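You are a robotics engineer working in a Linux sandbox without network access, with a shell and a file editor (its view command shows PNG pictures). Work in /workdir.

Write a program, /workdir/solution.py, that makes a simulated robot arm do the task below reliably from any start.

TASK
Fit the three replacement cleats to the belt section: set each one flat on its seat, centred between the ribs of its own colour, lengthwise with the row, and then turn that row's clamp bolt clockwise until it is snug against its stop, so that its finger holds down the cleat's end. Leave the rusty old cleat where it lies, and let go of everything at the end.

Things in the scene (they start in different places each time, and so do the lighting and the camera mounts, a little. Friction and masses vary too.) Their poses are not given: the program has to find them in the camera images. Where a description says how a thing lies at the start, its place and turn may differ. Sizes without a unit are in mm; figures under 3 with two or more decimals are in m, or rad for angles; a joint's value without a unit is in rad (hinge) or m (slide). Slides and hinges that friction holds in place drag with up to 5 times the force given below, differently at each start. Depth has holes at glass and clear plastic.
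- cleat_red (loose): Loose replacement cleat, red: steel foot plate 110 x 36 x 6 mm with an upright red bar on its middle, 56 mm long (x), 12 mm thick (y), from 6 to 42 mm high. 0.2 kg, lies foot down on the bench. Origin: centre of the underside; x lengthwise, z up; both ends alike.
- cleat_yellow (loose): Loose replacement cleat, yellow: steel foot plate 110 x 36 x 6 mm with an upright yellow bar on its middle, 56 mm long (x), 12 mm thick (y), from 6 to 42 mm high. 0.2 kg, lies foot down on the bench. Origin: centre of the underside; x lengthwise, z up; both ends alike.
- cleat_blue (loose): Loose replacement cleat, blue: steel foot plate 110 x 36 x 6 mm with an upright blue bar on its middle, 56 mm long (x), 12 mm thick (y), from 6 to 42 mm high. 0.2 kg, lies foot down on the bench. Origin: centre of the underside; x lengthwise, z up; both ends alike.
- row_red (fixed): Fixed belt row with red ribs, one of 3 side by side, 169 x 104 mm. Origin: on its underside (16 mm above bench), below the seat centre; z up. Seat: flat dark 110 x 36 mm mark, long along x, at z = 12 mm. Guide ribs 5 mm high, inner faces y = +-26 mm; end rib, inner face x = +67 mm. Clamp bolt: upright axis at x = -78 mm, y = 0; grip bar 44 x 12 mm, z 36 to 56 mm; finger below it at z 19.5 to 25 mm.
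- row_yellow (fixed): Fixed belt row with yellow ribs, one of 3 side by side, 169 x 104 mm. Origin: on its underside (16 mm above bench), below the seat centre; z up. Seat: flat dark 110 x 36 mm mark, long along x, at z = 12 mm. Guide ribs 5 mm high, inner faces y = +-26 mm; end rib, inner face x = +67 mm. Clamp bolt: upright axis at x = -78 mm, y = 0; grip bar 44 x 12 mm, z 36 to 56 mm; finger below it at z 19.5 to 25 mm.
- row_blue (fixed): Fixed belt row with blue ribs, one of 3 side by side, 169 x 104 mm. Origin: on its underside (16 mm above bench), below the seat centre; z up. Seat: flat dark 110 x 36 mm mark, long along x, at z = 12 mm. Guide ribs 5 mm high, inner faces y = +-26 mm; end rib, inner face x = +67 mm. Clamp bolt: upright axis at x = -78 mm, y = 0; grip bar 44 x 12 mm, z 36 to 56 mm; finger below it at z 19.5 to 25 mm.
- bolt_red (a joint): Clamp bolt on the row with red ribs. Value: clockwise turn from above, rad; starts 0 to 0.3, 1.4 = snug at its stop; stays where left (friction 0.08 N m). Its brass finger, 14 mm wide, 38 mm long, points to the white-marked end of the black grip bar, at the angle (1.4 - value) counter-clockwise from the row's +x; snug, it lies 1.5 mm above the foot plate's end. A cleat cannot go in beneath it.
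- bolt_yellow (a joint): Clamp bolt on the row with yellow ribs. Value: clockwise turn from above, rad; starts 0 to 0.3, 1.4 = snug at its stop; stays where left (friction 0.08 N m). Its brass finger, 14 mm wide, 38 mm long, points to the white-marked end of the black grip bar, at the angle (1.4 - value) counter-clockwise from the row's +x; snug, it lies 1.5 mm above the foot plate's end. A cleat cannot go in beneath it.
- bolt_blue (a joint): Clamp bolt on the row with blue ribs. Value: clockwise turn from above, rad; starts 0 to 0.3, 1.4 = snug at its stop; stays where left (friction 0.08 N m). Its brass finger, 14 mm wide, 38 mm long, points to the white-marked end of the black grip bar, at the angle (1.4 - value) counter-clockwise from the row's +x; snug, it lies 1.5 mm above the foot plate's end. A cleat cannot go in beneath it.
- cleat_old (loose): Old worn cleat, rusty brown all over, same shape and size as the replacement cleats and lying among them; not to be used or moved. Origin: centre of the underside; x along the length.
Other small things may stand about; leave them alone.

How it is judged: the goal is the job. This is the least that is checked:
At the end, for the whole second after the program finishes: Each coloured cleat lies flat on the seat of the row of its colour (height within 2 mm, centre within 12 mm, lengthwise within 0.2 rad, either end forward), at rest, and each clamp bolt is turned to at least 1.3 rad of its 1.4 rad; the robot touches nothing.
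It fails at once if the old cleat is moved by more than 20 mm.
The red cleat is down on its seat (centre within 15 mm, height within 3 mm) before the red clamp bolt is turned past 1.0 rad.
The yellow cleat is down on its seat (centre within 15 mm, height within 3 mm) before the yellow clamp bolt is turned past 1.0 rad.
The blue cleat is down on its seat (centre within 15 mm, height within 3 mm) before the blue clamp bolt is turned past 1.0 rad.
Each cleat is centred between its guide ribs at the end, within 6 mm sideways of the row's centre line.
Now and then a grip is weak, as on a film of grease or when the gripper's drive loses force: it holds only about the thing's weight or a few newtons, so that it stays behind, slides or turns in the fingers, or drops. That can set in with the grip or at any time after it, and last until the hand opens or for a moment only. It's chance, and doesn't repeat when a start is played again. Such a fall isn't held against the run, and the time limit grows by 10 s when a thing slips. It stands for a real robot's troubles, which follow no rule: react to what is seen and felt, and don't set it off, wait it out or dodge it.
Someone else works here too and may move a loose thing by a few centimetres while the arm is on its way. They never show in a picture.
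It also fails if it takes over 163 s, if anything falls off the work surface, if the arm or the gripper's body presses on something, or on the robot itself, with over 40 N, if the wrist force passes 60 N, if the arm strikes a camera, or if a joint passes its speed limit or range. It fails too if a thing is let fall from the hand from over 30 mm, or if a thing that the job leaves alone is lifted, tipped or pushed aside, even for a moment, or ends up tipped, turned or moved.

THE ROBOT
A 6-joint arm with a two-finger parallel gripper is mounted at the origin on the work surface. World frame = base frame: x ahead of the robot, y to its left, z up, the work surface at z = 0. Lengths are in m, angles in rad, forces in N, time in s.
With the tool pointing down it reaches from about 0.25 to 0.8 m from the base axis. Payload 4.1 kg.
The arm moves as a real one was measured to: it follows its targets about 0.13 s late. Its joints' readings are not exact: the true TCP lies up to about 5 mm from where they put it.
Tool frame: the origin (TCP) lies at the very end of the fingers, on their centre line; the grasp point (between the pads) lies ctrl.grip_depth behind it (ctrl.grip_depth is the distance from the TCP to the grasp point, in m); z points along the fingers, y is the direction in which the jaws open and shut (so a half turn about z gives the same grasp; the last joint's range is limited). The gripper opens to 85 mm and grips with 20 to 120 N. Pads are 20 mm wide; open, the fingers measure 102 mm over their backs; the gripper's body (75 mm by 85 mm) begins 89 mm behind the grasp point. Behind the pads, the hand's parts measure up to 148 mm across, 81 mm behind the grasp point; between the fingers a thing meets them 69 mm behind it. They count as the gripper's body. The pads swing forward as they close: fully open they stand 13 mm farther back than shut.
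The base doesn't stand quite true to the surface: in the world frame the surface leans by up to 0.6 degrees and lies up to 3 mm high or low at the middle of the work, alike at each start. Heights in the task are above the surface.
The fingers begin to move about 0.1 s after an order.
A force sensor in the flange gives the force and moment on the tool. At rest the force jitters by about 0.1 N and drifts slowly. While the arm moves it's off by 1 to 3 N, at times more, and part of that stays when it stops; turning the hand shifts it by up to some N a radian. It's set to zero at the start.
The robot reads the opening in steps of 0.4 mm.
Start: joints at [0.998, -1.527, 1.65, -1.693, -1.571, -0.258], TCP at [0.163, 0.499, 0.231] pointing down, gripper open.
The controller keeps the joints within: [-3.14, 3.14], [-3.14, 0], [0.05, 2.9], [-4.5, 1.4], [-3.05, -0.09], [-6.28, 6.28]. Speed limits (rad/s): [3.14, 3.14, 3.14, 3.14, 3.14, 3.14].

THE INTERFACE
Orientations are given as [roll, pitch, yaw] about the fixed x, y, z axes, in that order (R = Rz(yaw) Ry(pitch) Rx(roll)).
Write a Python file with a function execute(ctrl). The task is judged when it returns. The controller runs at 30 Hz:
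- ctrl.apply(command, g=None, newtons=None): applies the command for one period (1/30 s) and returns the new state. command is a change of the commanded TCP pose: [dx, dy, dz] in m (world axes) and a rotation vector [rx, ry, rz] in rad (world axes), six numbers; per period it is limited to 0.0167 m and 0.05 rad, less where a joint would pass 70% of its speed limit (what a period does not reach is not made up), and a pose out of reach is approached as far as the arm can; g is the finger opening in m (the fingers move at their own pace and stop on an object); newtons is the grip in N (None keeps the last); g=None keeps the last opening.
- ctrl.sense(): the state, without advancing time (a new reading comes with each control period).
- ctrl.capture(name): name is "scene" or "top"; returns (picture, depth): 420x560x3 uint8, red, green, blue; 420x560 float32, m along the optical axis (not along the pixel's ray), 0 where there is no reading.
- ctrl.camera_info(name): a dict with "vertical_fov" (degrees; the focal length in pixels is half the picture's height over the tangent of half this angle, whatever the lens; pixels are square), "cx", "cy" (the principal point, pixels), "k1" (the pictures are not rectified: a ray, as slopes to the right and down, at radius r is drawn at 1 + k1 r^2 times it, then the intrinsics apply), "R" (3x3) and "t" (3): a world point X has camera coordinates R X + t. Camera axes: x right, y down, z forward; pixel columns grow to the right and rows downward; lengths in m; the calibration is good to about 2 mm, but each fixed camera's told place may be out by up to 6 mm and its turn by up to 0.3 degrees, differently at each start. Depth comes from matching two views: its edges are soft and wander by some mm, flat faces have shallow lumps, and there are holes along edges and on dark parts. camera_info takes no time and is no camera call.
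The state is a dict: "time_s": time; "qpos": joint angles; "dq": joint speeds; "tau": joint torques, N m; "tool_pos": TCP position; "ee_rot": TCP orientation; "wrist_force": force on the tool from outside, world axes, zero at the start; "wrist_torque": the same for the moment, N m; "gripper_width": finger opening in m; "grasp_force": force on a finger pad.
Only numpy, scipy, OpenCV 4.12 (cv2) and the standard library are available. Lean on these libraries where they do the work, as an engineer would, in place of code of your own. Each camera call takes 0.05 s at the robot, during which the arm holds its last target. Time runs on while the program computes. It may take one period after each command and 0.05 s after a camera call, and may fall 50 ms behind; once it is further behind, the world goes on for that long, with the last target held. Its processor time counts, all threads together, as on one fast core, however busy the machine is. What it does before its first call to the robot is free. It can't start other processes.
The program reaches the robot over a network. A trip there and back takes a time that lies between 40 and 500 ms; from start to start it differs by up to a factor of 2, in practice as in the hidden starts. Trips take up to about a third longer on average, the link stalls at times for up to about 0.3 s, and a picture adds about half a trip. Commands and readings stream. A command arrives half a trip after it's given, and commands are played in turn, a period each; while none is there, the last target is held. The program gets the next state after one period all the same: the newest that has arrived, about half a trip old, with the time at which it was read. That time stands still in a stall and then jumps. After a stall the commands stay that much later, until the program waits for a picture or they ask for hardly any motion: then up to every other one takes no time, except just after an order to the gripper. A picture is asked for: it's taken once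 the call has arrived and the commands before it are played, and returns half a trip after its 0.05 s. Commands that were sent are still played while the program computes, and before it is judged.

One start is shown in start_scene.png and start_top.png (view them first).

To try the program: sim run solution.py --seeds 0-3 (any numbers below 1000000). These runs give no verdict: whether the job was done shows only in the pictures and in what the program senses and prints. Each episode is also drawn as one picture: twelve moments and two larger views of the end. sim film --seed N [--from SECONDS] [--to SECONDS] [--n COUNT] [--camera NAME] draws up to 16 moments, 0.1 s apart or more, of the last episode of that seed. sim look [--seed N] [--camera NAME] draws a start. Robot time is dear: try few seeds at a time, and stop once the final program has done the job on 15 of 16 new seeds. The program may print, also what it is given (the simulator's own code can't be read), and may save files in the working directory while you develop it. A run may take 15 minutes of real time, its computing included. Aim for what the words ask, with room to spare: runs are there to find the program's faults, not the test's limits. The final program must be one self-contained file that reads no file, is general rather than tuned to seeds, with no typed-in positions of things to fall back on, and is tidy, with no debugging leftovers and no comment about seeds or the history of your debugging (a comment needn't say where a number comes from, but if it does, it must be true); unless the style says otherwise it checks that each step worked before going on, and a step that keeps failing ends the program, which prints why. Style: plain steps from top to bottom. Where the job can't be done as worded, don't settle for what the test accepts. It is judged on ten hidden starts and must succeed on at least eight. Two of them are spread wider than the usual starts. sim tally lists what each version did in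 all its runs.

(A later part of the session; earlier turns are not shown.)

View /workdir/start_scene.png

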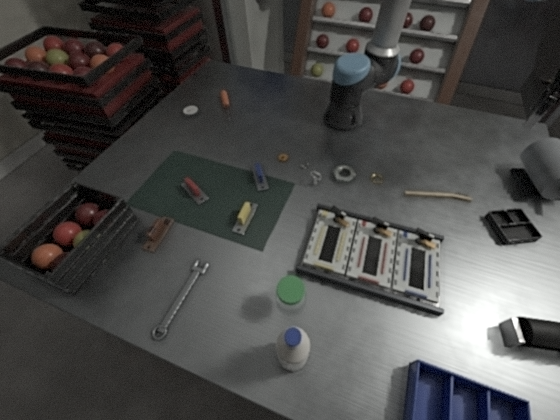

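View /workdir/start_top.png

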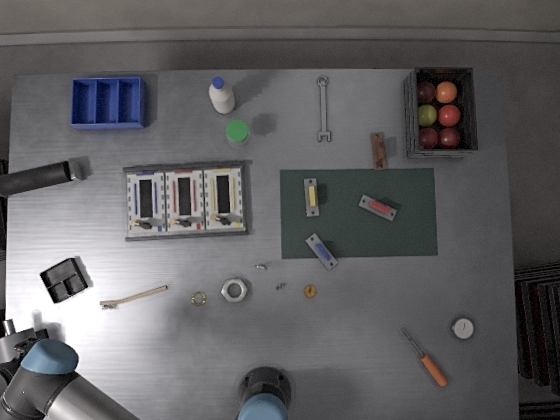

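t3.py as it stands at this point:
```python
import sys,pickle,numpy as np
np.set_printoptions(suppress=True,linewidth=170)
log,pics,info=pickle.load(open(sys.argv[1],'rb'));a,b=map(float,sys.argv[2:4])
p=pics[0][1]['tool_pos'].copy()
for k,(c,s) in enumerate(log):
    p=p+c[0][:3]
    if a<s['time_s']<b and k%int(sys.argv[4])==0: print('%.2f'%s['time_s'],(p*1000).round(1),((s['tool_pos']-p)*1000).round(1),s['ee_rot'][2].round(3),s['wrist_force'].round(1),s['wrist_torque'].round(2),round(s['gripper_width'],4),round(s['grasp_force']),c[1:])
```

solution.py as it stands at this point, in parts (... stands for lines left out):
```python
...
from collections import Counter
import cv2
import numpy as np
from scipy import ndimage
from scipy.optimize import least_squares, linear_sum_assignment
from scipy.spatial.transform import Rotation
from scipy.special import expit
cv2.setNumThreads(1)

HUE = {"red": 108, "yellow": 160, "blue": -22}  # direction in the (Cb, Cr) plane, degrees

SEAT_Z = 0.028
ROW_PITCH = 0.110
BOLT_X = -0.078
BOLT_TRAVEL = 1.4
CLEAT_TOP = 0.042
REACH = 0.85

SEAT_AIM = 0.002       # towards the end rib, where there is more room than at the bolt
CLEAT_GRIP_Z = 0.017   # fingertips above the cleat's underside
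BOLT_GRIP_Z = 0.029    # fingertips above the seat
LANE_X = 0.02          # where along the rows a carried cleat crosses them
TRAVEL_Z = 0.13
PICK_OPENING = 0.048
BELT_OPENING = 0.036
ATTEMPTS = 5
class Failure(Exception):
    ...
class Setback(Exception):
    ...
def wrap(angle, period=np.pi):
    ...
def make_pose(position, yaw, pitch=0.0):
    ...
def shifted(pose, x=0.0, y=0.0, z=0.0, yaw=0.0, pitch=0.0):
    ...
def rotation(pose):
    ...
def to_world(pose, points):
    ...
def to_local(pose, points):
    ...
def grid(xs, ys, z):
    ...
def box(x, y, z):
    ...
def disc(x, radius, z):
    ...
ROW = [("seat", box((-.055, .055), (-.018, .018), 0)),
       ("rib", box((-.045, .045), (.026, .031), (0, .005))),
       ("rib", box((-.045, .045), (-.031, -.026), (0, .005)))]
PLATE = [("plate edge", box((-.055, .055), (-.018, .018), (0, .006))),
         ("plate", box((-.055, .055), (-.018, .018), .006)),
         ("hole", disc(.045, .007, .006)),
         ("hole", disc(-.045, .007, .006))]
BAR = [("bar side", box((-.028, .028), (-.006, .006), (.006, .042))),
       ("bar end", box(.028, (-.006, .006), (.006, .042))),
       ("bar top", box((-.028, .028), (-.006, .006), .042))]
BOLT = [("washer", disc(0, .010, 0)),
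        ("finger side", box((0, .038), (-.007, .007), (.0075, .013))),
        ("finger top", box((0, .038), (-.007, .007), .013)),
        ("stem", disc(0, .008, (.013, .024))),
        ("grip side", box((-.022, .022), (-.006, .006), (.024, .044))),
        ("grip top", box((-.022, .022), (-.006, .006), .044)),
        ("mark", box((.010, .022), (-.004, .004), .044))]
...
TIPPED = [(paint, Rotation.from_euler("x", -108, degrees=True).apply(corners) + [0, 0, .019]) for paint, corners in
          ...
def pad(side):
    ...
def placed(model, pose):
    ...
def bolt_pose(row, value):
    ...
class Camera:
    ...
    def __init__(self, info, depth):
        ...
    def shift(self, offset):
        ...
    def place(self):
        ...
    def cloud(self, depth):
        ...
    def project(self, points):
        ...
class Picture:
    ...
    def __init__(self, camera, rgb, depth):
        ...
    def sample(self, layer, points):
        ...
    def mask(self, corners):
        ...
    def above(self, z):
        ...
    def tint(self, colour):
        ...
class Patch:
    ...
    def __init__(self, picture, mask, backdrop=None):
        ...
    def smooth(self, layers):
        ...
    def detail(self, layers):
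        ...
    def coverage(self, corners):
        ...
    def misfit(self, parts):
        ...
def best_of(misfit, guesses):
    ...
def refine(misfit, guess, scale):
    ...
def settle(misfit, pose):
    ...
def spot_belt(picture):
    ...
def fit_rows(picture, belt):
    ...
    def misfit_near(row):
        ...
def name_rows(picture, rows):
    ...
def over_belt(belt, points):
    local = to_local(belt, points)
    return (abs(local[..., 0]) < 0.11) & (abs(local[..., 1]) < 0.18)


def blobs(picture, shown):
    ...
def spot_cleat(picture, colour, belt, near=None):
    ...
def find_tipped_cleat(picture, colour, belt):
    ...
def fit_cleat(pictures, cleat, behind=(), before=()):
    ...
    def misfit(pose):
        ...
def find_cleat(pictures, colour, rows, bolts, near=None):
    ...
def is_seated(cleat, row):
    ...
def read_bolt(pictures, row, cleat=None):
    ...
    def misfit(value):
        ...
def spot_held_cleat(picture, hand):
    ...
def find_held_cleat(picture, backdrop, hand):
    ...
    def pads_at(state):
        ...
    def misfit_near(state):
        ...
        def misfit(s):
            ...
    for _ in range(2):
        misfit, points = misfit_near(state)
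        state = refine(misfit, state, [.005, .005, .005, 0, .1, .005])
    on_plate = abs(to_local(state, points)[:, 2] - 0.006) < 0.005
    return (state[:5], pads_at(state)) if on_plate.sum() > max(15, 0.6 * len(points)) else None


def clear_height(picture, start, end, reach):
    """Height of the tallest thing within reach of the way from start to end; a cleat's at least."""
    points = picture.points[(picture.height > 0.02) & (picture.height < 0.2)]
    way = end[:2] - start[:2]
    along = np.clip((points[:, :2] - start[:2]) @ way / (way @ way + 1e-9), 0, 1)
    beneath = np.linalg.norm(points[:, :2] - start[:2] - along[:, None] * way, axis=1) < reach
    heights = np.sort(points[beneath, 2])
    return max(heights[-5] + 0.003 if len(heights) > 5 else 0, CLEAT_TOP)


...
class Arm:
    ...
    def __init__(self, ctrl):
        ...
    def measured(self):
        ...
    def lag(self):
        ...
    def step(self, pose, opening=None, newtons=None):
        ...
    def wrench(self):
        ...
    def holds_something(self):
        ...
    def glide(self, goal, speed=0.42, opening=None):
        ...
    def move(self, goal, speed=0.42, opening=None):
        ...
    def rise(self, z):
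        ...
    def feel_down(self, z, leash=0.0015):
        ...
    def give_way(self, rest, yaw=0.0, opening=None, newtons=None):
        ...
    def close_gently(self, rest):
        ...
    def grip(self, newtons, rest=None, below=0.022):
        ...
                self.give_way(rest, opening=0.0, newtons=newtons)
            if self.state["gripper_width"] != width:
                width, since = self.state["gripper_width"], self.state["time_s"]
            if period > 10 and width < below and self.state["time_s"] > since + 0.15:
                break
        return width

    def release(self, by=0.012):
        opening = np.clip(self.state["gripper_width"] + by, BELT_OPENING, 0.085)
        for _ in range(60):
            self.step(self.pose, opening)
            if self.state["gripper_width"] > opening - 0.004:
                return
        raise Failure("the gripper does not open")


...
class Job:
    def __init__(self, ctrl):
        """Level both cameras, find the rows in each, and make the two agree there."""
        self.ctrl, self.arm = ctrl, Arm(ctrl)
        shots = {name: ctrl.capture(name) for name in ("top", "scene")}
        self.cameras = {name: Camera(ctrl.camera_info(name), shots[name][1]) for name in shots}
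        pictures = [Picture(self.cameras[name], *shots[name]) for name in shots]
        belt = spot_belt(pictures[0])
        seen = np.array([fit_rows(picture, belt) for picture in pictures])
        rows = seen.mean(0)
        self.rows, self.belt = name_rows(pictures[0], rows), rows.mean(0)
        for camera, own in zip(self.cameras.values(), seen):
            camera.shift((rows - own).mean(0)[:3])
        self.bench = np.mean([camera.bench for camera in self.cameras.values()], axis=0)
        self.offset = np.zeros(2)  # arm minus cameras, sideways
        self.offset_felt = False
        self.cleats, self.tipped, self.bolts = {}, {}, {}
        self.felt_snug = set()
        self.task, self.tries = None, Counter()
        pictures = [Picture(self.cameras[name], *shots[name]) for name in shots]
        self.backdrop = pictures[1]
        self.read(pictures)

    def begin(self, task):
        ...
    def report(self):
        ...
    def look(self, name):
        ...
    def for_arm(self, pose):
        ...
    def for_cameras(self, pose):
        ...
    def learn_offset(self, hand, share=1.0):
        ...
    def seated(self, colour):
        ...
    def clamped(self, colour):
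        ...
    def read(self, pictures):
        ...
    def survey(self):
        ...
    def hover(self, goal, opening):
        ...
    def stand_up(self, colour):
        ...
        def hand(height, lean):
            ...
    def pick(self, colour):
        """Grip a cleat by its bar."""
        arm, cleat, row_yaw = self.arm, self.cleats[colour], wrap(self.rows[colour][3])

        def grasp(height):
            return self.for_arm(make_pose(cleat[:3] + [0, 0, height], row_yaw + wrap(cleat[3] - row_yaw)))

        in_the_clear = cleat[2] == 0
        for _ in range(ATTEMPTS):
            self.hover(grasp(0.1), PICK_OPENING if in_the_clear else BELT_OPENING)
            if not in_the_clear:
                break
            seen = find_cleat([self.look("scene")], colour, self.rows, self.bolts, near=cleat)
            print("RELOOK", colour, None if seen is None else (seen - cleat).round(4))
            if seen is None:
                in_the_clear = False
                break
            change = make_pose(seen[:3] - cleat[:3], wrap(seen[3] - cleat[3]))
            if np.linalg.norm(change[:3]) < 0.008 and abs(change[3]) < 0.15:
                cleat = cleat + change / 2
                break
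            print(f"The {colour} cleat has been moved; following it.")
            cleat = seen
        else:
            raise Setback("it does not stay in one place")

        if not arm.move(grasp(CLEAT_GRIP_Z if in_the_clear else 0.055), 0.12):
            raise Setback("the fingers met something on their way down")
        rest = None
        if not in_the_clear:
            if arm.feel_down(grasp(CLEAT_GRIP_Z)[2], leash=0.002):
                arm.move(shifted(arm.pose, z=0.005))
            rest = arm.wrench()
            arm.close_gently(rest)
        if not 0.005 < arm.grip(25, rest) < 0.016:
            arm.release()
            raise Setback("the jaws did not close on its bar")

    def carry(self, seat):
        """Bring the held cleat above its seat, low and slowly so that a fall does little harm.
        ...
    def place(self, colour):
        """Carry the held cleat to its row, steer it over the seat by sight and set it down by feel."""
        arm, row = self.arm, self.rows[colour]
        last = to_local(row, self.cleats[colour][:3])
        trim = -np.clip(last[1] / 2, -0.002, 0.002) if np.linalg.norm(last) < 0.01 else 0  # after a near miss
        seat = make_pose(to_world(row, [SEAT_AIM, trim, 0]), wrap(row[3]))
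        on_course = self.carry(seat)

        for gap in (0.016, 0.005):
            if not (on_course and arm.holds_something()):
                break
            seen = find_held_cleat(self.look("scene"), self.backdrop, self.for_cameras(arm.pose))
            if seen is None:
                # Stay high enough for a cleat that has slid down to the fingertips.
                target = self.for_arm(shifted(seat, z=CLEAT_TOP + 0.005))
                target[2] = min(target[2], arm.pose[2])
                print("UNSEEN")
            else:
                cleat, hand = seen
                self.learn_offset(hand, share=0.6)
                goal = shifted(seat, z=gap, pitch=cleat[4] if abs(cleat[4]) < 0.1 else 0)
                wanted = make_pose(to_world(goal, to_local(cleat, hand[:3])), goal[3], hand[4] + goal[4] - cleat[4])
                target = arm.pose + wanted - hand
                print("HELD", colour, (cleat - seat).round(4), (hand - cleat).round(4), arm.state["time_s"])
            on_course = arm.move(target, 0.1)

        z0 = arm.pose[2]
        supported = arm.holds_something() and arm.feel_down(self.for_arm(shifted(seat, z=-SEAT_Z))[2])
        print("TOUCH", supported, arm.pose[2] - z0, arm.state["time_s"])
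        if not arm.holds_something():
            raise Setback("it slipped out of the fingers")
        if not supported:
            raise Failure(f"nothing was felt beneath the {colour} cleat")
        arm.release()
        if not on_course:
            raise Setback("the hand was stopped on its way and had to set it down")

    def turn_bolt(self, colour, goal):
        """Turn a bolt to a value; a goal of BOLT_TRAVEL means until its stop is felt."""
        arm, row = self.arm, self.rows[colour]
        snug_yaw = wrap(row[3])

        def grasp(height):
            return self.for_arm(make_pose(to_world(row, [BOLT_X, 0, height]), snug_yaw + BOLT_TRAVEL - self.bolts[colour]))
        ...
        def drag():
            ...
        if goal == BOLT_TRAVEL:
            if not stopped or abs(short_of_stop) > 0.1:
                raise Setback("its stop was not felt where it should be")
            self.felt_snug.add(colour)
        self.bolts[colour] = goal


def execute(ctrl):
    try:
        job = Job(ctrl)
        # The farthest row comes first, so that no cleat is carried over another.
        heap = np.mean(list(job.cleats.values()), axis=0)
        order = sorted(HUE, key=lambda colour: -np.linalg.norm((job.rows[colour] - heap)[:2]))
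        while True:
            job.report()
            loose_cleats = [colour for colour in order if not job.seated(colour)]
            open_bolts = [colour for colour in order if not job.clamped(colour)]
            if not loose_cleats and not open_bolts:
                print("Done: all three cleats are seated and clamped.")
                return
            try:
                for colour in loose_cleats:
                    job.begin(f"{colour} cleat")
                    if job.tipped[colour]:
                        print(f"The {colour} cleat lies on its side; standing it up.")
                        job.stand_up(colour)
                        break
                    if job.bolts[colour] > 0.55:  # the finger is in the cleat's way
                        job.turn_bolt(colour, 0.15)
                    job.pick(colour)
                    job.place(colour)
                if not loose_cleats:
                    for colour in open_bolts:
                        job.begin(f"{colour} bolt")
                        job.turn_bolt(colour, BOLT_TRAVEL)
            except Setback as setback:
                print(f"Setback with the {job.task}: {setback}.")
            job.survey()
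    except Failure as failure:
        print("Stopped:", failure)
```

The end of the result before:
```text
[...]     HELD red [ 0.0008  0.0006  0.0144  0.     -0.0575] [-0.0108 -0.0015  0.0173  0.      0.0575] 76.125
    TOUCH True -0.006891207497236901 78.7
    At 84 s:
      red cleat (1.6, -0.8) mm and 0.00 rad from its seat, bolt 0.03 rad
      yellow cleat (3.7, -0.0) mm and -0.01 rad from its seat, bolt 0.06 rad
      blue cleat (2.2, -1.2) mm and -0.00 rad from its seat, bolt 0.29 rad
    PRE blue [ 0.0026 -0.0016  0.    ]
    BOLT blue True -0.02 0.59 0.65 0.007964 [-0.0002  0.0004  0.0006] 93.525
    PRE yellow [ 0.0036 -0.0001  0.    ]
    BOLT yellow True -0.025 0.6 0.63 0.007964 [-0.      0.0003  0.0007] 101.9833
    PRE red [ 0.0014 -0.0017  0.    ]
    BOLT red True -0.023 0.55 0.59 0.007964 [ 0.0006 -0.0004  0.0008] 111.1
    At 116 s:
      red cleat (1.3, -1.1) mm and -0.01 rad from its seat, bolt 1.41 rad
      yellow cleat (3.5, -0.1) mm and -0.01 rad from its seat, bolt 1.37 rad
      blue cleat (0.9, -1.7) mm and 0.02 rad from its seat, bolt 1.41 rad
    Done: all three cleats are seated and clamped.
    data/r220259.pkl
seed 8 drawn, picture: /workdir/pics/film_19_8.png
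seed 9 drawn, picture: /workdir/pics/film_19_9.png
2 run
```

```bash
cd /workdir; python3 t3.py data/r218070.pkl 101.5 107.2 4 | cut -c1-150; echo;  python3 t3.py data/r221189.pkl 154.8 157 3 | cut -c1-150
```

```text
101.54 [480.5 161.4  84.2] [-0.  -0.  11.1] 1.141 [ 0.1 -0.3  0.3] [-0.01 -0.01 -0.  ] 0.0358 0 (None, None)
101.67 [480.5 161.4  71.7] [ 0.1  0.  21.5] 1.141 [0.1 0.1 1.1] [-0.02 -0.   -0.  ] 0.0358 0 (None, None)
101.80 [480.5 161.4  60.4] [ 0.1  0.  25.1] 1.141 [-0.3 -1.   0.5] [-0.03 -0.01 -0.01] 0.0358 0 (None, None)
101.94 [480.5 161.4  54.6] [ 0.1  0.  18.5] 1.141 [ 0.6  0.  -1.2] [-0.03 -0.01  0.01] 0.0358 0 (None, None)
102.07 [480.5 161.4  54.4] [-0.1 -0.   8.3] 1.141 [-0.  -0.9 -0.4] [-0.03 -0.01  0.01] 0.0358 0 (None, None)
102.20 [480.5 161.4  54.4] [-0.1 -0.   1.7] 1.141 [ 0.3 -0.3 -0.3] [-0.02 -0.01  0.  ] 0.0358 0 (None, None)
102.33 [480.5 161.4  54.4] [-0.1 -0.   0.2] 1.141 [ 0.2 -0.4  0.5] [-0.02 -0.01 -0.  ] 0.0358 0 (None, None)
102.47 [480.5 161.4  54.4] [-0. -0.  0.] 1.141 [ 0.5 -0.5  0.7] [-0.02 -0.   -0.  ] 0.0358 0 (0.0, 20)
102.59 [480.5 161.4  54.4] [-0. -0. -0.] 1.141 [ 0.2 -0.5  0.8] [-0.02 -0.    0.  ] 0.0358 0 (0.0, 20)
102.73 [480.5 161.4  54.4] [-0. -0.  0.] 1.141 [ 0.3 -0.7  0.6] [-0.02 -0.01  0.  ] 0.0264 0 (0.0, 20)
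102.86 [480.6 161.3  54.4] [ 0.4 -0.2  0.2] 1.141 [ 4.1 -2.2  0.4] [-0.56 -1.21  0.01] 0.0148 22 (0.0, 20)
102.99 [480.8 161.3  54.5] [ 0.2 -0.1  0.1] 1.141 [ 4.1 -2.1  0. ] [-0.52 -1.19  0.01] 0.0148 22 (0.0, 20)
103.13 [480.9 161.2  54.5] [ 0.1 -0.1  0.1] 1.141 [ 3.4 -1.8  0. ] [-0.46 -1.    0.01] 0.0148 22 (0.0, 55)
103.27 [481.  161.2  54.7] [ 0.2 -0.1  0.2] 1.141 [ 0.7 -2.   4.8] [-0.47 -0.09 -0.01] 0.0109 60 (0.0, 55)
103.40 [481.  161.2  54.8] [ 0.1 -0.1  0.1] 1.141 [ 0.4 -1.6  4.6] [-0.4   0.06  0.  ] 0.0109 60 (0.0, 55)
103.53 [481.1 161.1  54.8] [ 0.1 -0.1  0. ] 1.141 [ 0.3 -1.4  3. ] [-0.32  0.   -0.  ] 0.0109 60 (None, None)
103.67 [481.1 161.1  54.9] [ 0.1 -0.   0.1] 1.132 [ 0.5 -1.4  2. ] [-0.26 -0.09  0.09] 0.0109 60 (None, None)
103.80 [481.1 161.1  54.9] [ 0. -0.  0.] 1.061 [-0.5 -1.   0.3] [-0.18 -0.1   0.15] 0.0109 60 (None, None)
103.92 [481.1 161.1  54.9] [ 0. -0.  0.] 0.971 [ 0.3 -1.   0.8] [-0.14 -0.05  0.15] 0.0109 60 (None, None)
104.06 [481.1 161.1  54.9] [ 0. -0.  0.] 0.872 [-0.3 -1.   1.4] [-0.11 -0.02  0.15] 0.0109 60 (None, None)
104.21 [481.1 161.1  54.9] [0. 0. 0.] 0.76 [ 0.3 -0.6  0. ] [-0.07  0.01  0.16] 0.0109 60 (None, None)
104.33 [481.1 161.1  54.9] [-0.  0.  0.] 0.666 [-0.3 -1.7 -0.1] [-0.03  0.02  0.15] 0.0109 60 (None, None)
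104.45 [481.1 161.1  54.9] [-0.  0.  0.] 0.578 [-0.4 -1.4  0.3] [0.   0.01 0.16] 0.0109 60 (None, None)
104.60 [481.1 161.1  55. ] [-0.  0. -0.] 0.466 [-0.4 -1.7 -0.4] [0.03 0.02 0.15] 0.0109 60 (None, None)
104.74 [481.1 161.1  55. ] [-0.  0. -0.] 0.36 [-0.8 -1.3 -0.2] [0.08 0.   0.14] 0.0109 60 (None, None)
104.88 [481.1 161.1  55. ] [-0.  0.  0.] 0.269 [-0.1 -0.6 -0.7] [ 0.1  -0.01  0.14] 0.0109 60 (None, None)
105.00 [481.1 161.1  55. ] [-0.  0.  0.] 0.178 [-0.7 -1.4  0.8] [ 0.11 -0.02  0.13] 0.0109 60 (None, None)
105.12 [481.1 161.2  55. ] [-0.  0. -0.] 0.091 [-0.9 -1.2 -0.2] [ 0.13 -0.04  0.14] 0.0109 60 (None, None)
105.26 [481.1 161.2  55. ] [-0.   0.1  0. ] -0.001 [ 0.4 -1.6 -0.8] [ 0.15 -0.06  0.12] 0.0109 60 (None, None)
105.41 [481.1 161.2  55. ] [-0.  0. -0.] -0.043 [-0.4 -1.8 -0.5] [ 0.15 -0.06  0.11] 0.0109 60 (None, None)
105.54 [481.1 161.2  55. ] [-0.  0. -0.] -0.053 [ 0.1 -1.7 -0.8] [ 0.15 -0.07  0.11] 0.0109 60 (None, None)
105.65 [481.1 161.2  55. ] [-0.  0.  0.] -0.058 [-0.  -1.7 -1. ] [ 0.13 -0.07  0.13] 0.0109 60 (None, None)
105.80 [481.1 161.2  55. ] [-0.  0.  0.] -0.079 [ 0.2 -1.6 -0.7] [ 0.1  -0.08  0.11] 0.0109 60 (None, None)
105.94 [481.1 161.3  55. ] [ 0.  0. -0.] -0.095 [ 0.2 -2.1 -0.6] [ 0.07 -0.11  0.1 ] 0.0109 60 (None, None)
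106.07 [481.1 161.3  55. ] [-0.  0. -0.] -0.108 [-0.1 -2.4 -0.1] [ 0.06 -0.1   0.12] 0.0109 60 (None, None)
106.17 [481.1 161.3  55. ] [-0.  0. -0.] -0.123 [-0.1 -2.3 -0.4] [ 0.07 -0.11  0.13] 0.0109 60 (None, None)
106.33 [481.1 161.3  55. ] [-0.  0. -0.] -0.141 [-0.4 -2.3 -0.4] [ 0.04 -0.09  0.13] 0.0109 60 (None, None)
106.47 [481.1 161.3  55. ] [-0.  0. -0.] -0.158 [ 0.3 -2.3 -0.1] [ 0.03 -0.12  0.11] 0.0109 60 (None, None)
106.61 [481.1 161.3  55. ] [-0.  0. -0.] -0.173 [-0.3 -2.6 -0.6] [ 0.   -0.12  0.17] 0.0109 60 (None, None)
106.73 [481.1 161.3  55. ] [0. 0. 0.] -0.189 [-0.2 -2.8 -0.4] [-0.02 -0.13  0.28] 0.0109 60 (None, None)
106.86 [481.1 161.3  55. ] [-0.  0. -0.] -0.204 [ 0.1 -2.3 -0.7] [-0.03 -0.14  0.38] 0.0109 60 (None, None)
107.00 [481.1 161.3  55. ] [-0.  0. -0.] -0.22 [-0.3 -3.  -0.8] [-0.06 -0.14  0.48] 0.0109 60 (np.float64(0.036), None)
107.12 [481.1 161.3  55. ] [0. 0. 0.] -0.235 [ 0.1 -2.9 -0.9] [-0.08 -0.15  0.57] 0.0109 60 (np.float64(0.036), None)

154.81 [449.5 185.5  89.1] [-0.   0.   8.4] 1.364 [0.5 0.  0.3] [-0.01  0.    0.01] 0.0358 0 (None, None)
154.91 [449.5 185.5  80.3] [ 0.1  0.  16. ] 1.364 [ 0.6 -0.   0.9] [-0.01  0.    0.02] 0.0358 0 (None, None)
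155.00 [449.5 185.5  70.7] [ 0.1  0.  21.5] 1.364 [0.3 0.2 0.4] [-0.02 -0.    0.01] 0.0358 0 (None, None)
155.08 [449.5 185.5  62.6] [ 0.1  0.  23.8] 1.364 [ 1.  -1.   0.1] [-0.01  0.01  0.02] 0.0358 0 (None, None)
155.21 [449.5 185.5  57.6] [ 0.1  0.  17.8] 1.364 [-0.  -0.2  0.1] [-0.02 -0.    0.03] 0.0358 0 (None, None)
155.31 [449.5 185.5  56.6] [-0.  -0.  10.1] 1.364 [ 0.4 -0.5 -0.5] [-0.02 -0.    0.  ] 0.0358 0 (None, None)
155.40 [449.5 185.5  56.6] [-0.1 -0.   4.2] 1.364 [ 0.5 -0.2 -0.1] [-0.02  0.    0.01] 0.0358 0 (None, None)
155.51 [449.5 185.5  56.6] [-0.1 -0.   1. ] 1.364 [ 0.2 -0.3 -0.2] [-0.02  0.01  0.02] 0.0358 0 (None, None)
155.61 [449.5 185.5  56.6] [-0.1 -0.   0.2] 1.364 [ 0.4 -0.7  0.1] [-0.01  0.    0.01] 0.0358 0 (None, None)
155.71 [449.5 185.5  56.6] [-0.1 -0.   0. ] 1.364 [ 0.3 -0.3  0.2] [-0.01 -0.    0.01] 0.0358 0 (0.0, 20)
155.80 [449.5 185.5  56.6] [-0. -0.  0.] 1.364 [ 0.2 -0.5  0.3] [-0.02  0.    0.01] 0.0358 0 (0.0, 20)
155.91 [449.5 185.5  56.6] [-0.  0. -0.] 1.364 [ 0.3 -0.5  0.2] [-0.02  0.    0.01] 0.0358 0 (0.0, 20)
156.00 [449.5 185.5  56.6] [-0. -0.  0.] 1.364 [ 0.3 -0.5  0.1] [-0.02 -0.    0.01] 0.025 0 (0.0, 20)
156.09 [449.5 185.5  56.6] [ 0.3 -0.1  0.2] 1.364 [ 1.7 -0.8  0.9] [-0.2  -0.49  0.  ] 0.0145 23 (0.0, 20)
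156.20 [449.6 185.5  56.6] [ 0.2 -0.1  0.2] 1.364 [ 2.3 -1.   1. ] [-0.17 -0.69  0.  ] 0.0145 23 (0.0, 20)
156.31 [449.7 185.4  56.7] [ 0.1 -0.   0.1] 1.364 [ 2.2 -0.9  1. ] [-0.18 -0.66  0.01] 0.0145 23 (0.0, 55)
156.40 [449.7 185.4  56.7] [ 0.1 -0.   0.1] 1.364 [ 2.  -0.8  1. ] [-0.17 -0.57  0.01] 0.0145 23 (0.0, 55)
156.49 [449.7 185.4  57.2] [0.3 0.  0.3] 1.364 [-4.6 -2.5 17. ] [-0.54  1.55  0.18] 0.008 60 (0.0, 55)
156.61 [449.8 185.4  57.5] [ 0.3  0.  -0. ] 1.364 [-4.7 -2.2 15.9] [-0.52  1.57  0.18] 0.008 60 (0.0, 55)
156.71 [449.8 185.4  57.7] [ 0.2 -0.  -0.2] 1.364 [-3.4 -1.8 11.2] [-0.39  1.15  0.19] 0.008 58 (None, None)
156.78 [449.9 185.4  57.8] [ 0.1 -0.  -0.2] 1.364 [-1.9 -1.1  6.9] [-0.21  0.73  0.18] 0.008 56 (None, None)
156.91 [449.9 185.4  57.8] [ 0.  -0.  -0.1] 1.358 [ 1.2 -0.5 -0.2] [-0.09 -0.26  0.2 ] 0.008 56 (None, None)
```

```bash
cd /workdir; python3 - <<'E'
import re
s=open('solution.py').read()
def rep(a,b):
    global s
    assert s.count(a)>=1,a
    s=s.replace(a,b)
def between(a,b,new):
    global s
    i=s.index(a);j=s.index(b,i);s=s[:i]+new+s[j:]
s=re.sub(r'\n *print\("(RELOOK|HELD|TOUCH|PRE|BOLT|LEARN|UNSEEN)".*','',s)
rep('        z0 = arm.pose[2]\n','')
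rep('abs(cleat[4]) < 0.1 ','abs(cleat[4]) < 0.12 ')
rep('< 0.11) & (abs(local[..., 1]) < 0.18)','< 0.105) & (abs(local[..., 1]) < 0.172)')
rep('BOLT_TRAVEL = 1.4\n','BOLT_TOP = 0.044       # above the seat\nBOLT_TRAVEL = 1.4\n')
rep('def clear_height','''def fingers_fit(picture, cleat):
    """Whether there is room for the open fingers on both sides of a cleat on the bench."""
    x, y, _ = to_local(cleat, picture.points[(picture.height > 0.018) & ~picture.above(0.08)]).T
    return ((abs(x) < 0.018) & (abs(y) > 0.022) & (abs(y) < PICK_OPENING / 2 + 0.016)).sum() < 8


def clear_height''')
between('        in_the_clear = cleat[2] == 0','        if not arm.move(grasp(CLEAT_GRIP_Z if','''        # Look again from just above a cleat on the bench, in case it has been moved.
        picture = self.overview
        for _ in range(ATTEMPTS):
            self.hover(grasp(0.1), PICK_OPENING)
            latest = self.look("scene")
            seen = find_cleat([latest], colour, self.rows, self.bolts, near=cleat) if cleat[2] == 0 else None
            if seen is None:
                break
            change = make_pose(seen[:3] - cleat[:3], wrap(seen[3] - cleat[3]))
            if np.linalg.norm(change[:3]) < 0.008 and abs(change[3]) < 0.15:
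                cleat = cleat + change / 2
                break
            print(f"The {colour} cleat has been moved; following it.")
            cleat, picture = seen, latest
        else:
            raise Setback("it does not stay in one place")

        in_the_clear = seen is not None and fingers_fit(picture, cleat)
''')
between('        if not arm.move(grasp(CLEAT_GRIP_Z if','        if not 0.005 < arm.grip(25','''        rest = None
        if in_the_clear:
            if not arm.move(grasp(CLEAT_GRIP_Z), 0.12):
                raise Setback("the fingers met something on their way down")
        else:
            if not arm.move(grasp(CLEAT_TOP + 0.01), 0.12, BELT_OPENING):
                raise Setback("the fingers met something on their way down")
            if arm.feel_down(grasp(CLEAT_GRIP_Z)[2], leash=0.002):
                arm.move(shifted(arm.pose, z=0.005))
            rest = arm.wrench()
            arm.close_gently(rest)
''')
between('    def turn_bolt','\n\ndef execute','''    def grip_bolt(self, colour):
        """Grip a bolt's bar, centred by feel. Returns the wrench on the free hand and the jaws' width."""
        arm, row = self.arm, self.rows[colour]

        def grasp(height):
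            position = to_world(row, [BOLT_X, 0, height + (self.bolt_rise or 0)])
            return self.for_arm(make_pose(position, wrap(row[3]) + BOLT_TRAVEL - self.bolts[colour]))

        first = self.bolt_rise is None
        self.hover(grasp(BOLT_TOP + 0.026), 0.0 if first else BELT_OPENING)
        if self.seated(colour) and self.bolts[colour] < 1.0:
            cleat = find_cleat([self.look("scene")], colour, self.rows, self.bolts, near=row)
            if cleat is None and self.tries[self.task] == 1:
                raise Setback("its cleat is not seen from here")
            if cleat is not None and np.linalg.norm((cleat - self.cleats[colour])[:2]) > 0.008:
                raise Setback("its cleat is no longer on the seat")
        if first:
            # The bar is short and its stem is thicker, so the height is taken by touch.
            arm.move(grasp(BOLT_TOP + 0.012), 0.1)
            touched = arm.feel_down(grasp(BOLT_TOP - 0.012)[2])
            self.bolt_rise = arm.pose[2] - grasp(BOLT_TOP)[2] if touched else 0.0
            arm.move(grasp(BOLT_TOP + 0.006))
            arm.open(BELT_OPENING + 0.006)
        if not arm.move(grasp(BOLT_GRIP_Z), 0.1):
            raise Setback("the fingers met something on their way down")
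        rest = arm.wrench()
        if first or self.tries[self.task] > 1:
            arm.close_gently(rest)
        arm.grip(20, rest)
        width = arm.grip(55, rest)
        if not 0.004 < width < 0.016:
            arm.release()
            raise Setback("the jaws did not close on the grip bar")
        self.learn_offset(bolt_pose(row, 0))
        return rest, width

    def turn_bolt(self, colour, goal):
        """Turn a bolt to a value; a goal of BOLT_TRAVEL means until its stop is felt."""
        arm, row = self.arm, self.rows[colour]
        self.felt_snug.discard(colour)
        rest, width = self.grip_bolt(colour)

        def drag():
            if arm.state["gripper_width"] > width + 0.004:
                arm.release()
                raise Setback("the grip bar turned in the fingers")
            return arm.state["wrist_torque"][2] - rest[5]

        snug_yaw = wrap(row[3])
        end_yaw = snug_yaw + max(BOLT_TRAVEL - goal, 0.08)
        drags = [0.0]
        for _ in range(180):
            if abs(arm.measured()[3] - end_yaw) < 0.02 or abs(drag()) > 1.0:
                break
            arm.give_way(rest, np.clip(0.3 * (end_yaw - arm.pose[3]), -0.025, 0.025))
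            drags.append(drag())

        if goal == BOLT_TRAVEL:
            snug_drag = np.percentile(drags, 75) + 0.25
            for _ in range(180):
                if drag() > snug_drag or arm.measured()[3] < snug_yaw - 0.2:
                    break
                arm.give_way(rest, -np.clip(0.04 + arm.lag()[3], 0, 0.006))
            if drag() < snug_drag or arm.measured()[3] > snug_yaw + 0.06:
                arm.release()
                raise Setback("its stop was not felt where it should be")
            self.felt_snug.add(colour)
        self.learn_offset(bolt_pose(row, 0))
        self.bolts[colour] = goal
        arm.release()
        arm.rise(arm.pose[2] + 0.04)
''')
rep('        self.offset_felt = False\n','        self.bolt_rise = None      # arm minus cameras, upwards, once a bolt has been touched\n')
between('    def release(self','\n\n# ------','''    def open(self, opening):
        for _ in range(60):
            self.step(self.pose, opening)
            if self.state["gripper_width"] > opening - 0.004:
                return
        raise Failure("the gripper does not open")

    def release(self, by=0.012):
        self.open(np.clip(self.state["gripper_width"] + by, BELT_OPENING, 0.085))
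''')
open('solution.py','w').write(s)
E
sed -n '/^# -* the arm/,$p' solution.py; python3 -m pyflakes solution.py; awk 'length>120{print FILENAME": "FNR}' solution.py
```

```text
# ---------------------------------------------------------------- the arm

class Arm:
    """Moves the downward-pointing hand. Readings come late, so contact is approached on a short leash."""

    def __init__(self, ctrl):
        self.ctrl = ctrl
        self.state = ctrl.sense()
        self.pose = self.measured()
        self.home = self.pose.copy()

    def measured(self):
        _, pitch, yaw = self.state["ee_rot"]
        return make_pose(self.state["tool_pos"], yaw, pitch)

    def lag(self):
        """Commanded minus measured pose."""
        lag = self.pose - self.measured()
        lag[3] = wrap(lag[3], 2 * np.pi)
        return lag

    def step(self, pose, opening=None, newtons=None):
        turn = (rotation(pose) * rotation(self.pose).inv()).as_rotvec()
        self.state = self.ctrl.apply(np.r_[(pose - self.pose)[:3], turn], opening, newtons)
        self.pose = pose

    def wrench(self):
        """Force and moment on the resting hand."""
        readings = []
        for _ in range(4):
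            self.step(self.pose)
            readings.append(np.r_[self.state["wrist_force"], self.state["wrist_torque"]])
        return np.mean(readings, axis=0)

    def holds_something(self):
        return self.state["gripper_width"] > 0.004

    def glide(self, goal, speed=0.42, opening=None):
        """Send a smooth, straight move; on a collision, go back a little and return False."""
        start, way = self.pose, goal - self.pose
        distance = np.linalg.norm(way[:3])
        seconds = max(np.pi / 2 * distance / speed, np.pi / 2 * np.linalg.norm(way[3:]) / 1.2, np.sqrt(3 * distance), 0.1)
        rest = self.state["wrist_force"]
        for phase in np.linspace(0, np.pi, int(30 * seconds) + 2)[1:]:
            self.step(start + way * (1 - np.cos(phase)) / 2, opening)
            if np.linalg.norm(self.state["wrist_force"] - rest) > 22:
                back = self.pose - self.lag() - way * min(0.004 / (distance + 1e-9), 1)
                while abs(back - self.pose).max() > 1e-6:
                    self.step(self.pose + (back - self.pose) / max(abs(back - self.pose).max() / 0.008, 1))
                return False
        return True

    def move(self, goal, speed=0.42, opening=None):
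        """Move and wait until the hand is there; False if it was stopped on the way."""
        for _ in range(2):
            if not self.glide(goal, speed, opening):
                return False
            for _ in range(60):
                if np.linalg.norm(self.lag()[:3]) < 0.0008 and abs(self.lag()[3:]).max() < 0.01:
                    return True
                self.step(self.pose)
            self.pose = self.pose - self.lag()
        return False

    def rise(self, z):
        self.glide(shifted(self.pose, z=max(z - self.pose[2], 0)), 0.25)

    def feel_down(self, z, leash=0.0015):
        """Lower the hand until it touches something (True) or is down at z (False)."""
        rest = self.wrench()[2]
        for _ in range(900):
            if self.state["wrist_force"][2] - rest > 4:
                self.step(shifted(self.pose, z=max(-self.lag()[2] - 0.0003, 0)))
                return True
            if self.measured()[2] < z + 0.0005:
                break
            self.step(shifted(self.pose, z=-np.clip(min(leash + self.lag()[2], self.pose[2] - z), 0, 0.0004)))
        return False

    def give_way(self, rest, yaw=0.0, opening=None, newtons=None):
        """One period in which the hand turns by yaw and yields to the force on it."""
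        force = self.state["wrist_force"] - rest[:3]
        force = force - np.clip(force, -2, 2)
        self.step(shifted(self.pose, *(0.1 * (force / 15000 - self.lag()[:3])), yaw), opening, newtons)

    def close_gently(self, rest):
        """Close the jaws a little at a time on a fixed bar, letting it centre the hand."""
        opening = self.state["gripper_width"]
        for _ in range(180):
            if np.linalg.norm(self.state["wrist_force"] - rest[:3]) < 6:
                if opening < 0.011 or self.state["grasp_force"] > 15:
                    return
                opening = max(opening - 0.0006, self.state["gripper_width"] - 0.005)
            self.give_way(rest, opening=opening, newtons=20)

    def grip(self, newtons, rest=None, below=0.022):
        """Close the jaws until they stand still, yielding if a resting wrench is given; returns their width."""
        width, since = None, None
        for period in range(90):
            if rest is None:
                self.step(self.pose, 0.0, newtons)
            else:
                self.give_way(rest, opening=0.0, newtons=newtons)
            if self.state["gripper_width"] != width:
                width, since = self.state["gripper_width"], self.state["time_s"]
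            if period > 10 and width < below and self.state["time_s"] > since + 0.15:
                break
        return width

    def open(self, opening):
        for _ in range(60):
            self.step(self.pose, opening)
            if self.state["gripper_width"] > opening - 0.004:
                return
        raise Failure("the gripper does not open")

    def release(self, by=0.012):
        self.open(np.clip(self.state["gripper_width"] + by, BELT_OPENING, 0.085))


# ---------------------------------------------------------------- the job

class Job:
    def __init__(self, ctrl):
        """Level both cameras, find the rows in each, and make the two agree there."""
        self.ctrl, self.arm = ctrl, Arm(ctrl)
        shots = {name: ctrl.capture(name) for name in ("top", "scene")}
        self.cameras = {name: Camera(ctrl.camera_info(name), shots[name][1]) for name in shots}
        pictures = [Picture(self.cameras[name], *shots[name]) for name in shots]
        belt = spot_belt(pictures[0])
        seen = np.array([fit_rows(picture, belt) for picture in pictures])
        rows = seen.mean(0)
        self.rows, self.belt = name_rows(pictures[0], rows), rows.mean(0)
        for camera, own in zip(self.cameras.values(), seen):
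            camera.shift((rows - own).mean(0)[:3])
        self.bench = np.mean([camera.bench for camera in self.cameras.values()], axis=0)
        self.offset = np.zeros(2)  # arm minus cameras, sideways
        self.bolt_rise = None      # arm minus cameras, upwards, once a bolt has been touched
        self.cleats, self.tipped, self.bolts = {}, {}, {}
        self.felt_snug = set()
        self.task, self.tries = None, Counter()
        pictures = [Picture(self.cameras[name], *shots[name]) for name in shots]
        self.backdrop = pictures[1]
        self.read(pictures)

    def begin(self, task):
        self.task = task
        self.tries[task] += 1
        if self.tries[task] > ATTEMPTS:
            raise Failure(f"the {task} is still not right after {ATTEMPTS} attempts")

    def report(self):
        print(f"At {self.ctrl.sense()['time_s']:.0f} s:")
        for colour, row in self.rows.items():
            x, y, _ = 1000 * to_local(row, self.cleats[colour][:3])
            turn = wrap(self.cleats[colour][3] - row[3])
            print(f"  {colour} cleat ({x:.1f}, {y:.1f}) mm and {turn:.2f} rad from its seat, bolt {self.bolts[colour]:.2f} rad")

    def look(self, name):
        return Picture(self.cameras[name], *self.ctrl.capture(name))

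    def for_arm(self, pose):
        """A pose in the cameras' frame, as the arm must be told it."""
        return shifted(pose, *self.offset, self.bench @ [*pose[:2], 1])

    def for_cameras(self, pose):
        return 2 * pose - self.for_arm(pose)

    def learn_offset(self, hand, share=1.0):
        """Correct the offset from where the hand is in the cameras' frame. A gripped bar
        tells that only in the direction of the jaws."""
        jaws = rotation(self.arm.pose).apply([0, 1, 0])[:2]
        self.offset = self.offset + share * jaws * (jaws @ (self.arm.pose - self.for_arm(hand))[:2])

    def seated(self, colour):
        return colour in self.cleats and not self.tipped[colour] and is_seated(self.cleats[colour], self.rows[colour])

    def clamped(self, colour):
        return colour in self.felt_snug and self.bolts[colour] > BOLT_TRAVEL - 0.15

    def read(self, pictures):
        """Take the state of all bolts and cleats from a top and a scene picture."""
        self.overview = pictures[0]
        for colour, row in self.rows.items():
            self.bolts[colour] = read_bolt(pictures, row, self.cleats[colour] if self.seated(colour) else None)
        for colour in self.rows:
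            handled = self.tries[f"{colour} cleat"] > 0
            cleat = find_tipped_cleat(pictures[0], colour, self.belt) if handled else None
            self.tipped[colour] = cleat is not None
            if cleat is None:
                cleat = find_cleat(pictures, colour, self.rows, self.bolts)
            if cleat is None:
                raise Failure(f"the {colour} cleat is not seen anywhere")
            self.cleats[colour] = cleat

    def survey(self):
        """Take the arm out of the cameras' view and look at everything."""
        self.arm.rise(TRAVEL_Z + 0.02)
        if not self.arm.glide(self.arm.home):
            raise Failure("the arm is blocked on its way home")
        self.read([self.look("top"), self.look("scene")])

    def hover(self, goal, opening):
        """Bring the empty hand to a pose from above."""
        above = shifted(goal, z=max(TRAVEL_Z - goal[2], 0))
        if np.linalg.norm((goal - self.arm.pose)[:2]) > 0.13:
            self.arm.rise(TRAVEL_Z)
            if not self.arm.glide(above, opening=opening):
                raise Setback("the hand met something on its way")
        if not self.arm.move(goal, 0.3, opening):
            raise Setback("the hand did not reach its place")

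    def stand_up(self, colour):
        """Grip a tipped cleat by the ends of its bar and roll it until it drops onto its foot."""
        arm, cleat = self.arm, self.cleats[colour]
        yaw = wrap(cleat[3] + np.pi / 2)
        towards_bar = np.sign(np.cos(yaw - cleat[3] - np.pi / 2))

        def hand(height, lean):
            return self.for_arm(make_pose(to_world(cleat, [0, 0.027, height]), yaw, towards_bar * lean))

        self.hover(hand(0.09, 0), 0.078)
        if not (arm.move(hand(0.06, 0.5)) and arm.move(hand(0.038, 0.5), 0.06)):
            raise Setback("the fingers met something on their way down")
        if arm.feel_down(hand(-0.008, 0.5)[2], leash=0.002):
            arm.move(shifted(arm.pose, z=0.006))  # the pads swing forward as they close
        rest = arm.wrench()
        arm.close_gently(rest)
        if not 0.045 < arm.grip(40, rest, below=0.07) < 0.062:
            arm.release()
            raise Setback("the jaws did not close on the ends of its bar")
        if arm.move(hand(0.048, 0.5), 0.1):
            arm.move(hand(0.046, -0.85))
        arm.feel_down(hand(0.015, 0)[2], leash=0.002)
        arm.release(by=0.024)

    def pick(self, colour):
        """Grip a cleat by its bar."""
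        arm, cleat, row_yaw = self.arm, self.cleats[colour], wrap(self.rows[colour][3])

        def grasp(height):
            return self.for_arm(make_pose(cleat[:3] + [0, 0, height], row_yaw + wrap(cleat[3] - row_yaw)))

        # Look again from just above a cleat on the bench, in case it has been moved.
        picture = self.overview
        for _ in range(ATTEMPTS):
            self.hover(grasp(0.1), PICK_OPENING)
            latest = self.look("scene")
            seen = find_cleat([latest], colour, self.rows, self.bolts, near=cleat) if cleat[2] == 0 else None
            if seen is None:
                break
            change = make_pose(seen[:3] - cleat[:3], wrap(seen[3] - cleat[3]))
            if np.linalg.norm(change[:3]) < 0.008 and abs(change[3]) < 0.15:
                cleat = cleat + change / 2
                break
            print(f"The {colour} cleat has been moved; following it.")
            cleat, picture = seen, latest
        else:
            raise Setback("it does not stay in one place")

        in_the_clear = seen is not None and fingers_fit(picture, cleat)
        rest = None
        if in_the_clear:
            if not arm.move(grasp(CLEAT_GRIP_Z), 0.12):
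                raise Setback("the fingers met something on their way down")
        else:
            if not arm.move(grasp(CLEAT_TOP + 0.01), 0.12, BELT_OPENING):
                raise Setback("the fingers met something on their way down")
            if arm.feel_down(grasp(CLEAT_GRIP_Z)[2], leash=0.002):
                arm.move(shifted(arm.pose, z=0.005))
            rest = arm.wrench()
            arm.close_gently(rest)
        if not 0.005 < arm.grip(25, rest) < 0.016:
            arm.release()
            raise Setback("the jaws did not close on its bar")

    def carry(self, seat):
        """Bring the held cleat above its seat, low and slowly so that a fall does little harm.
        It crosses the belt section in a lane clear of the bolts. False if the hand was stopped."""
        arm = self.arm
        start = self.for_cameras(arm.pose)
        end = make_pose(to_world(self.belt, [LANE_X, to_local(self.belt, seat[:3])[1], 0]), seat[3])
        stops = [end]
        if not over_belt(self.belt, start[:3]):
            side = np.sign(to_local(self.belt, start[:3])[1])
            stops.insert(0, make_pose(to_world(self.belt, [LANE_X, side * 0.2, 0]), seat[3]))
        heights = [clear_height(self.overview, a, b, 0.07) + 0.022 + CLEAT_GRIP_Z for a, b in zip([start] + stops, stops)]

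        if not arm.move(self.for_arm(shifted(start, z=heights[0] - start[2])), 0.2):
            return False
        if not arm.holds_something():
            raise Setback("it stayed behind when the hand rose")
        for stop, height in zip(stops, heights):
            goal = self.for_arm(make_pose([*stop[:2], height], seat[3]))
            if abs(goal[2] - arm.pose[2]) > 0.008 and not arm.glide(shifted(arm.pose, z=goal[2] - arm.pose[2]), 0.2):
                return False
            if not arm.glide(goal, 0.22):
                return False
        return arm.move(arm.pose)

    def place(self, colour):
        """Carry the held cleat to its row, steer it over the seat by sight and set it down by feel."""
        arm, row = self.arm, self.rows[colour]
        last = to_local(row, self.cleats[colour][:3])
        trim = -np.clip(last[1] / 2, -0.002, 0.002) if np.linalg.norm(last) < 0.01 else 0  # after a near miss
        seat = make_pose(to_world(row, [SEAT_AIM, trim, 0]), wrap(row[3]))
        on_course = self.carry(seat)

        for gap in (0.016, 0.005):
            if not (on_course and arm.holds_something()):
                break
            seen = find_held_cleat(self.look("scene"), self.backdrop, self.for_cameras(arm.pose))
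            if seen is None:
                # Stay high enough for a cleat that has slid down to the fingertips.
                target = self.for_arm(shifted(seat, z=CLEAT_TOP + 0.005))
                target[2] = min(target[2], arm.pose[2])
            else:
                cleat, hand = seen
                self.learn_offset(hand, share=0.6)
                goal = shifted(seat, z=gap, pitch=cleat[4] if abs(cleat[4]) < 0.12 else 0)
                wanted = make_pose(to_world(goal, to_local(cleat, hand[:3])), goal[3], hand[4] + goal[4] - cleat[4])
                target = arm.pose + wanted - hand
            on_course = arm.move(target, 0.1)

        supported = arm.holds_something() and arm.feel_down(self.for_arm(shifted(seat, z=-SEAT_Z))[2])
        if not arm.holds_something():
            raise Setback("it slipped out of the fingers")
        if not supported:
            raise Failure(f"nothing was felt beneath the {colour} cleat")
        arm.release()
        if not on_course:
            raise Setback("the hand was stopped on its way and had to set it down")

    def grip_bolt(self, colour):
        """Grip a bolt's bar, centred by feel. Returns the wrench on the free hand and the jaws' width."""
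        arm, row = self.arm, self.rows[colour]

        def grasp(height):
            position = to_world(row, [BOLT_X, 0, height + (self.bolt_rise or 0)])
            return self.for_arm(make_pose(position, wrap(row[3]) + BOLT_TRAVEL - self.bolts[colour]))

        first = self.bolt_rise is None
        self.hover(grasp(BOLT_TOP + 0.026), 0.0 if first else BELT_OPENING)
        if self.seated(colour) and self.bolts[colour] < 1.0:
            cleat = find_cleat([self.look("scene")], colour, self.rows, self.bolts, near=row)
            if cleat is None and self.tries[self.task] == 1:
                raise Setback("its cleat is not seen from here")
            if cleat is not None and np.linalg.norm((cleat - self.cleats[colour])[:2]) > 0.008:
                raise Setback("its cleat is no longer on the seat")
        if first:
            # The bar is short and its stem is thicker, so the height is taken by touch.
            arm.move(grasp(BOLT_TOP + 0.012), 0.1)
            touched = arm.feel_down(grasp(BOLT_TOP - 0.012)[2])
            self.bolt_rise = arm.pose[2] - grasp(BOLT_TOP)[2] if touched else 0.0
            arm.move(grasp(BOLT_TOP + 0.006))
            arm.open(BELT_OPENING + 0.006)
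        if not arm.move(grasp(BOLT_GRIP_Z), 0.1):
            raise Setback("the fingers met something on their way down")
        rest = arm.wrench()
        if first or self.tries[self.task] > 1:
            arm.close_gently(rest)
        arm.grip(20, rest)
        width = arm.grip(55, rest)
        if not 0.004 < width < 0.016:
            arm.release()
            raise Setback("the jaws did not close on the grip bar")
        self.learn_offset(bolt_pose(row, 0))
        return rest, width

    def turn_bolt(self, colour, goal):
        """Turn a bolt to a value; a goal of BOLT_TRAVEL means until its stop is felt."""
        arm, row = self.arm, self.rows[colour]
        self.felt_snug.discard(colour)
        rest, width = self.grip_bolt(colour)

        def drag():
            if arm.state["gripper_width"] > width + 0.004:
                arm.release()
                raise Setback("the grip bar turned in the fingers")
            return arm.state["wrist_torque"][2] - rest[5]

        snug_yaw = wrap(row[3])
        end_yaw = snug_yaw + max(BOLT_TRAVEL - goal, 0.08)
        drags = [0.0]
        for _ in range(180):
            if abs(arm.measured()[3] - end_yaw) < 0.02 or abs(drag()) > 1.0:
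                break
            arm.give_way(rest, np.clip(0.3 * (end_yaw - arm.pose[3]), -0.025, 0.025))
            drags.append(drag())

        if goal == BOLT_TRAVEL:
            snug_drag = np.percentile(drags, 75) + 0.25
            for _ in range(180):
                if drag() > snug_drag or arm.measured()[3] < snug_yaw - 0.2:
                    break
                arm.give_way(rest, -np.clip(0.04 + arm.lag()[3], 0, 0.006))
            if drag() < snug_drag or arm.measured()[3] > snug_yaw + 0.06:
                arm.release()
                raise Setback("its stop was not felt where it should be")
            self.felt_snug.add(colour)
        self.learn_offset(bolt_pose(row, 0))
        self.bolts[colour] = goal
        arm.release()
        arm.rise(arm.pose[2] + 0.04)


def execute(ctrl):
    try:
        job = Job(ctrl)
        # The farthest row comes first, so that no cleat is carried over another.
        heap = np.mean(list(job.cleats.values()), axis=0)
        order = sorted(HUE, key=lambda colour: -np.linalg.norm((job.rows[colour] - heap)[:2]))
        while True:
            job.report()
            loose_cleats = [colour for colour in order if not job.seated(colour)]
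            open_bolts = [colour for colour in order if not job.clamped(colour)]
            if not loose_cleats and not open_bolts:
                print("Done: all three cleats are seated and clamped.")
                return
            try:
                for colour in loose_cleats:
                    job.begin(f"{colour} cleat")
                    if job.tipped[colour]:
                        print(f"The {colour} cleat lies on its side; standing it up.")
                        job.stand_up(colour)
                        break
                    if job.bolts[colour] > 0.55:  # the finger is in the cleat's way
                        job.turn_bolt(colour, 0.15)
                    job.pick(colour)
                    job.place(colour)
                if not loose_cleats:
                    for colour in open_bolts:
                        job.begin(f"{colour} bolt")
                        job.turn_bolt(colour, BOLT_TRAVEL)
            except Setback as setback:
                print(f"Setback with the {job.task}: {setback}.")
            job.survey()
    except Failure as failure:
        print("Stopped:", failure)
solution.py: 533
solution.py: 648
solution.py: 778
```

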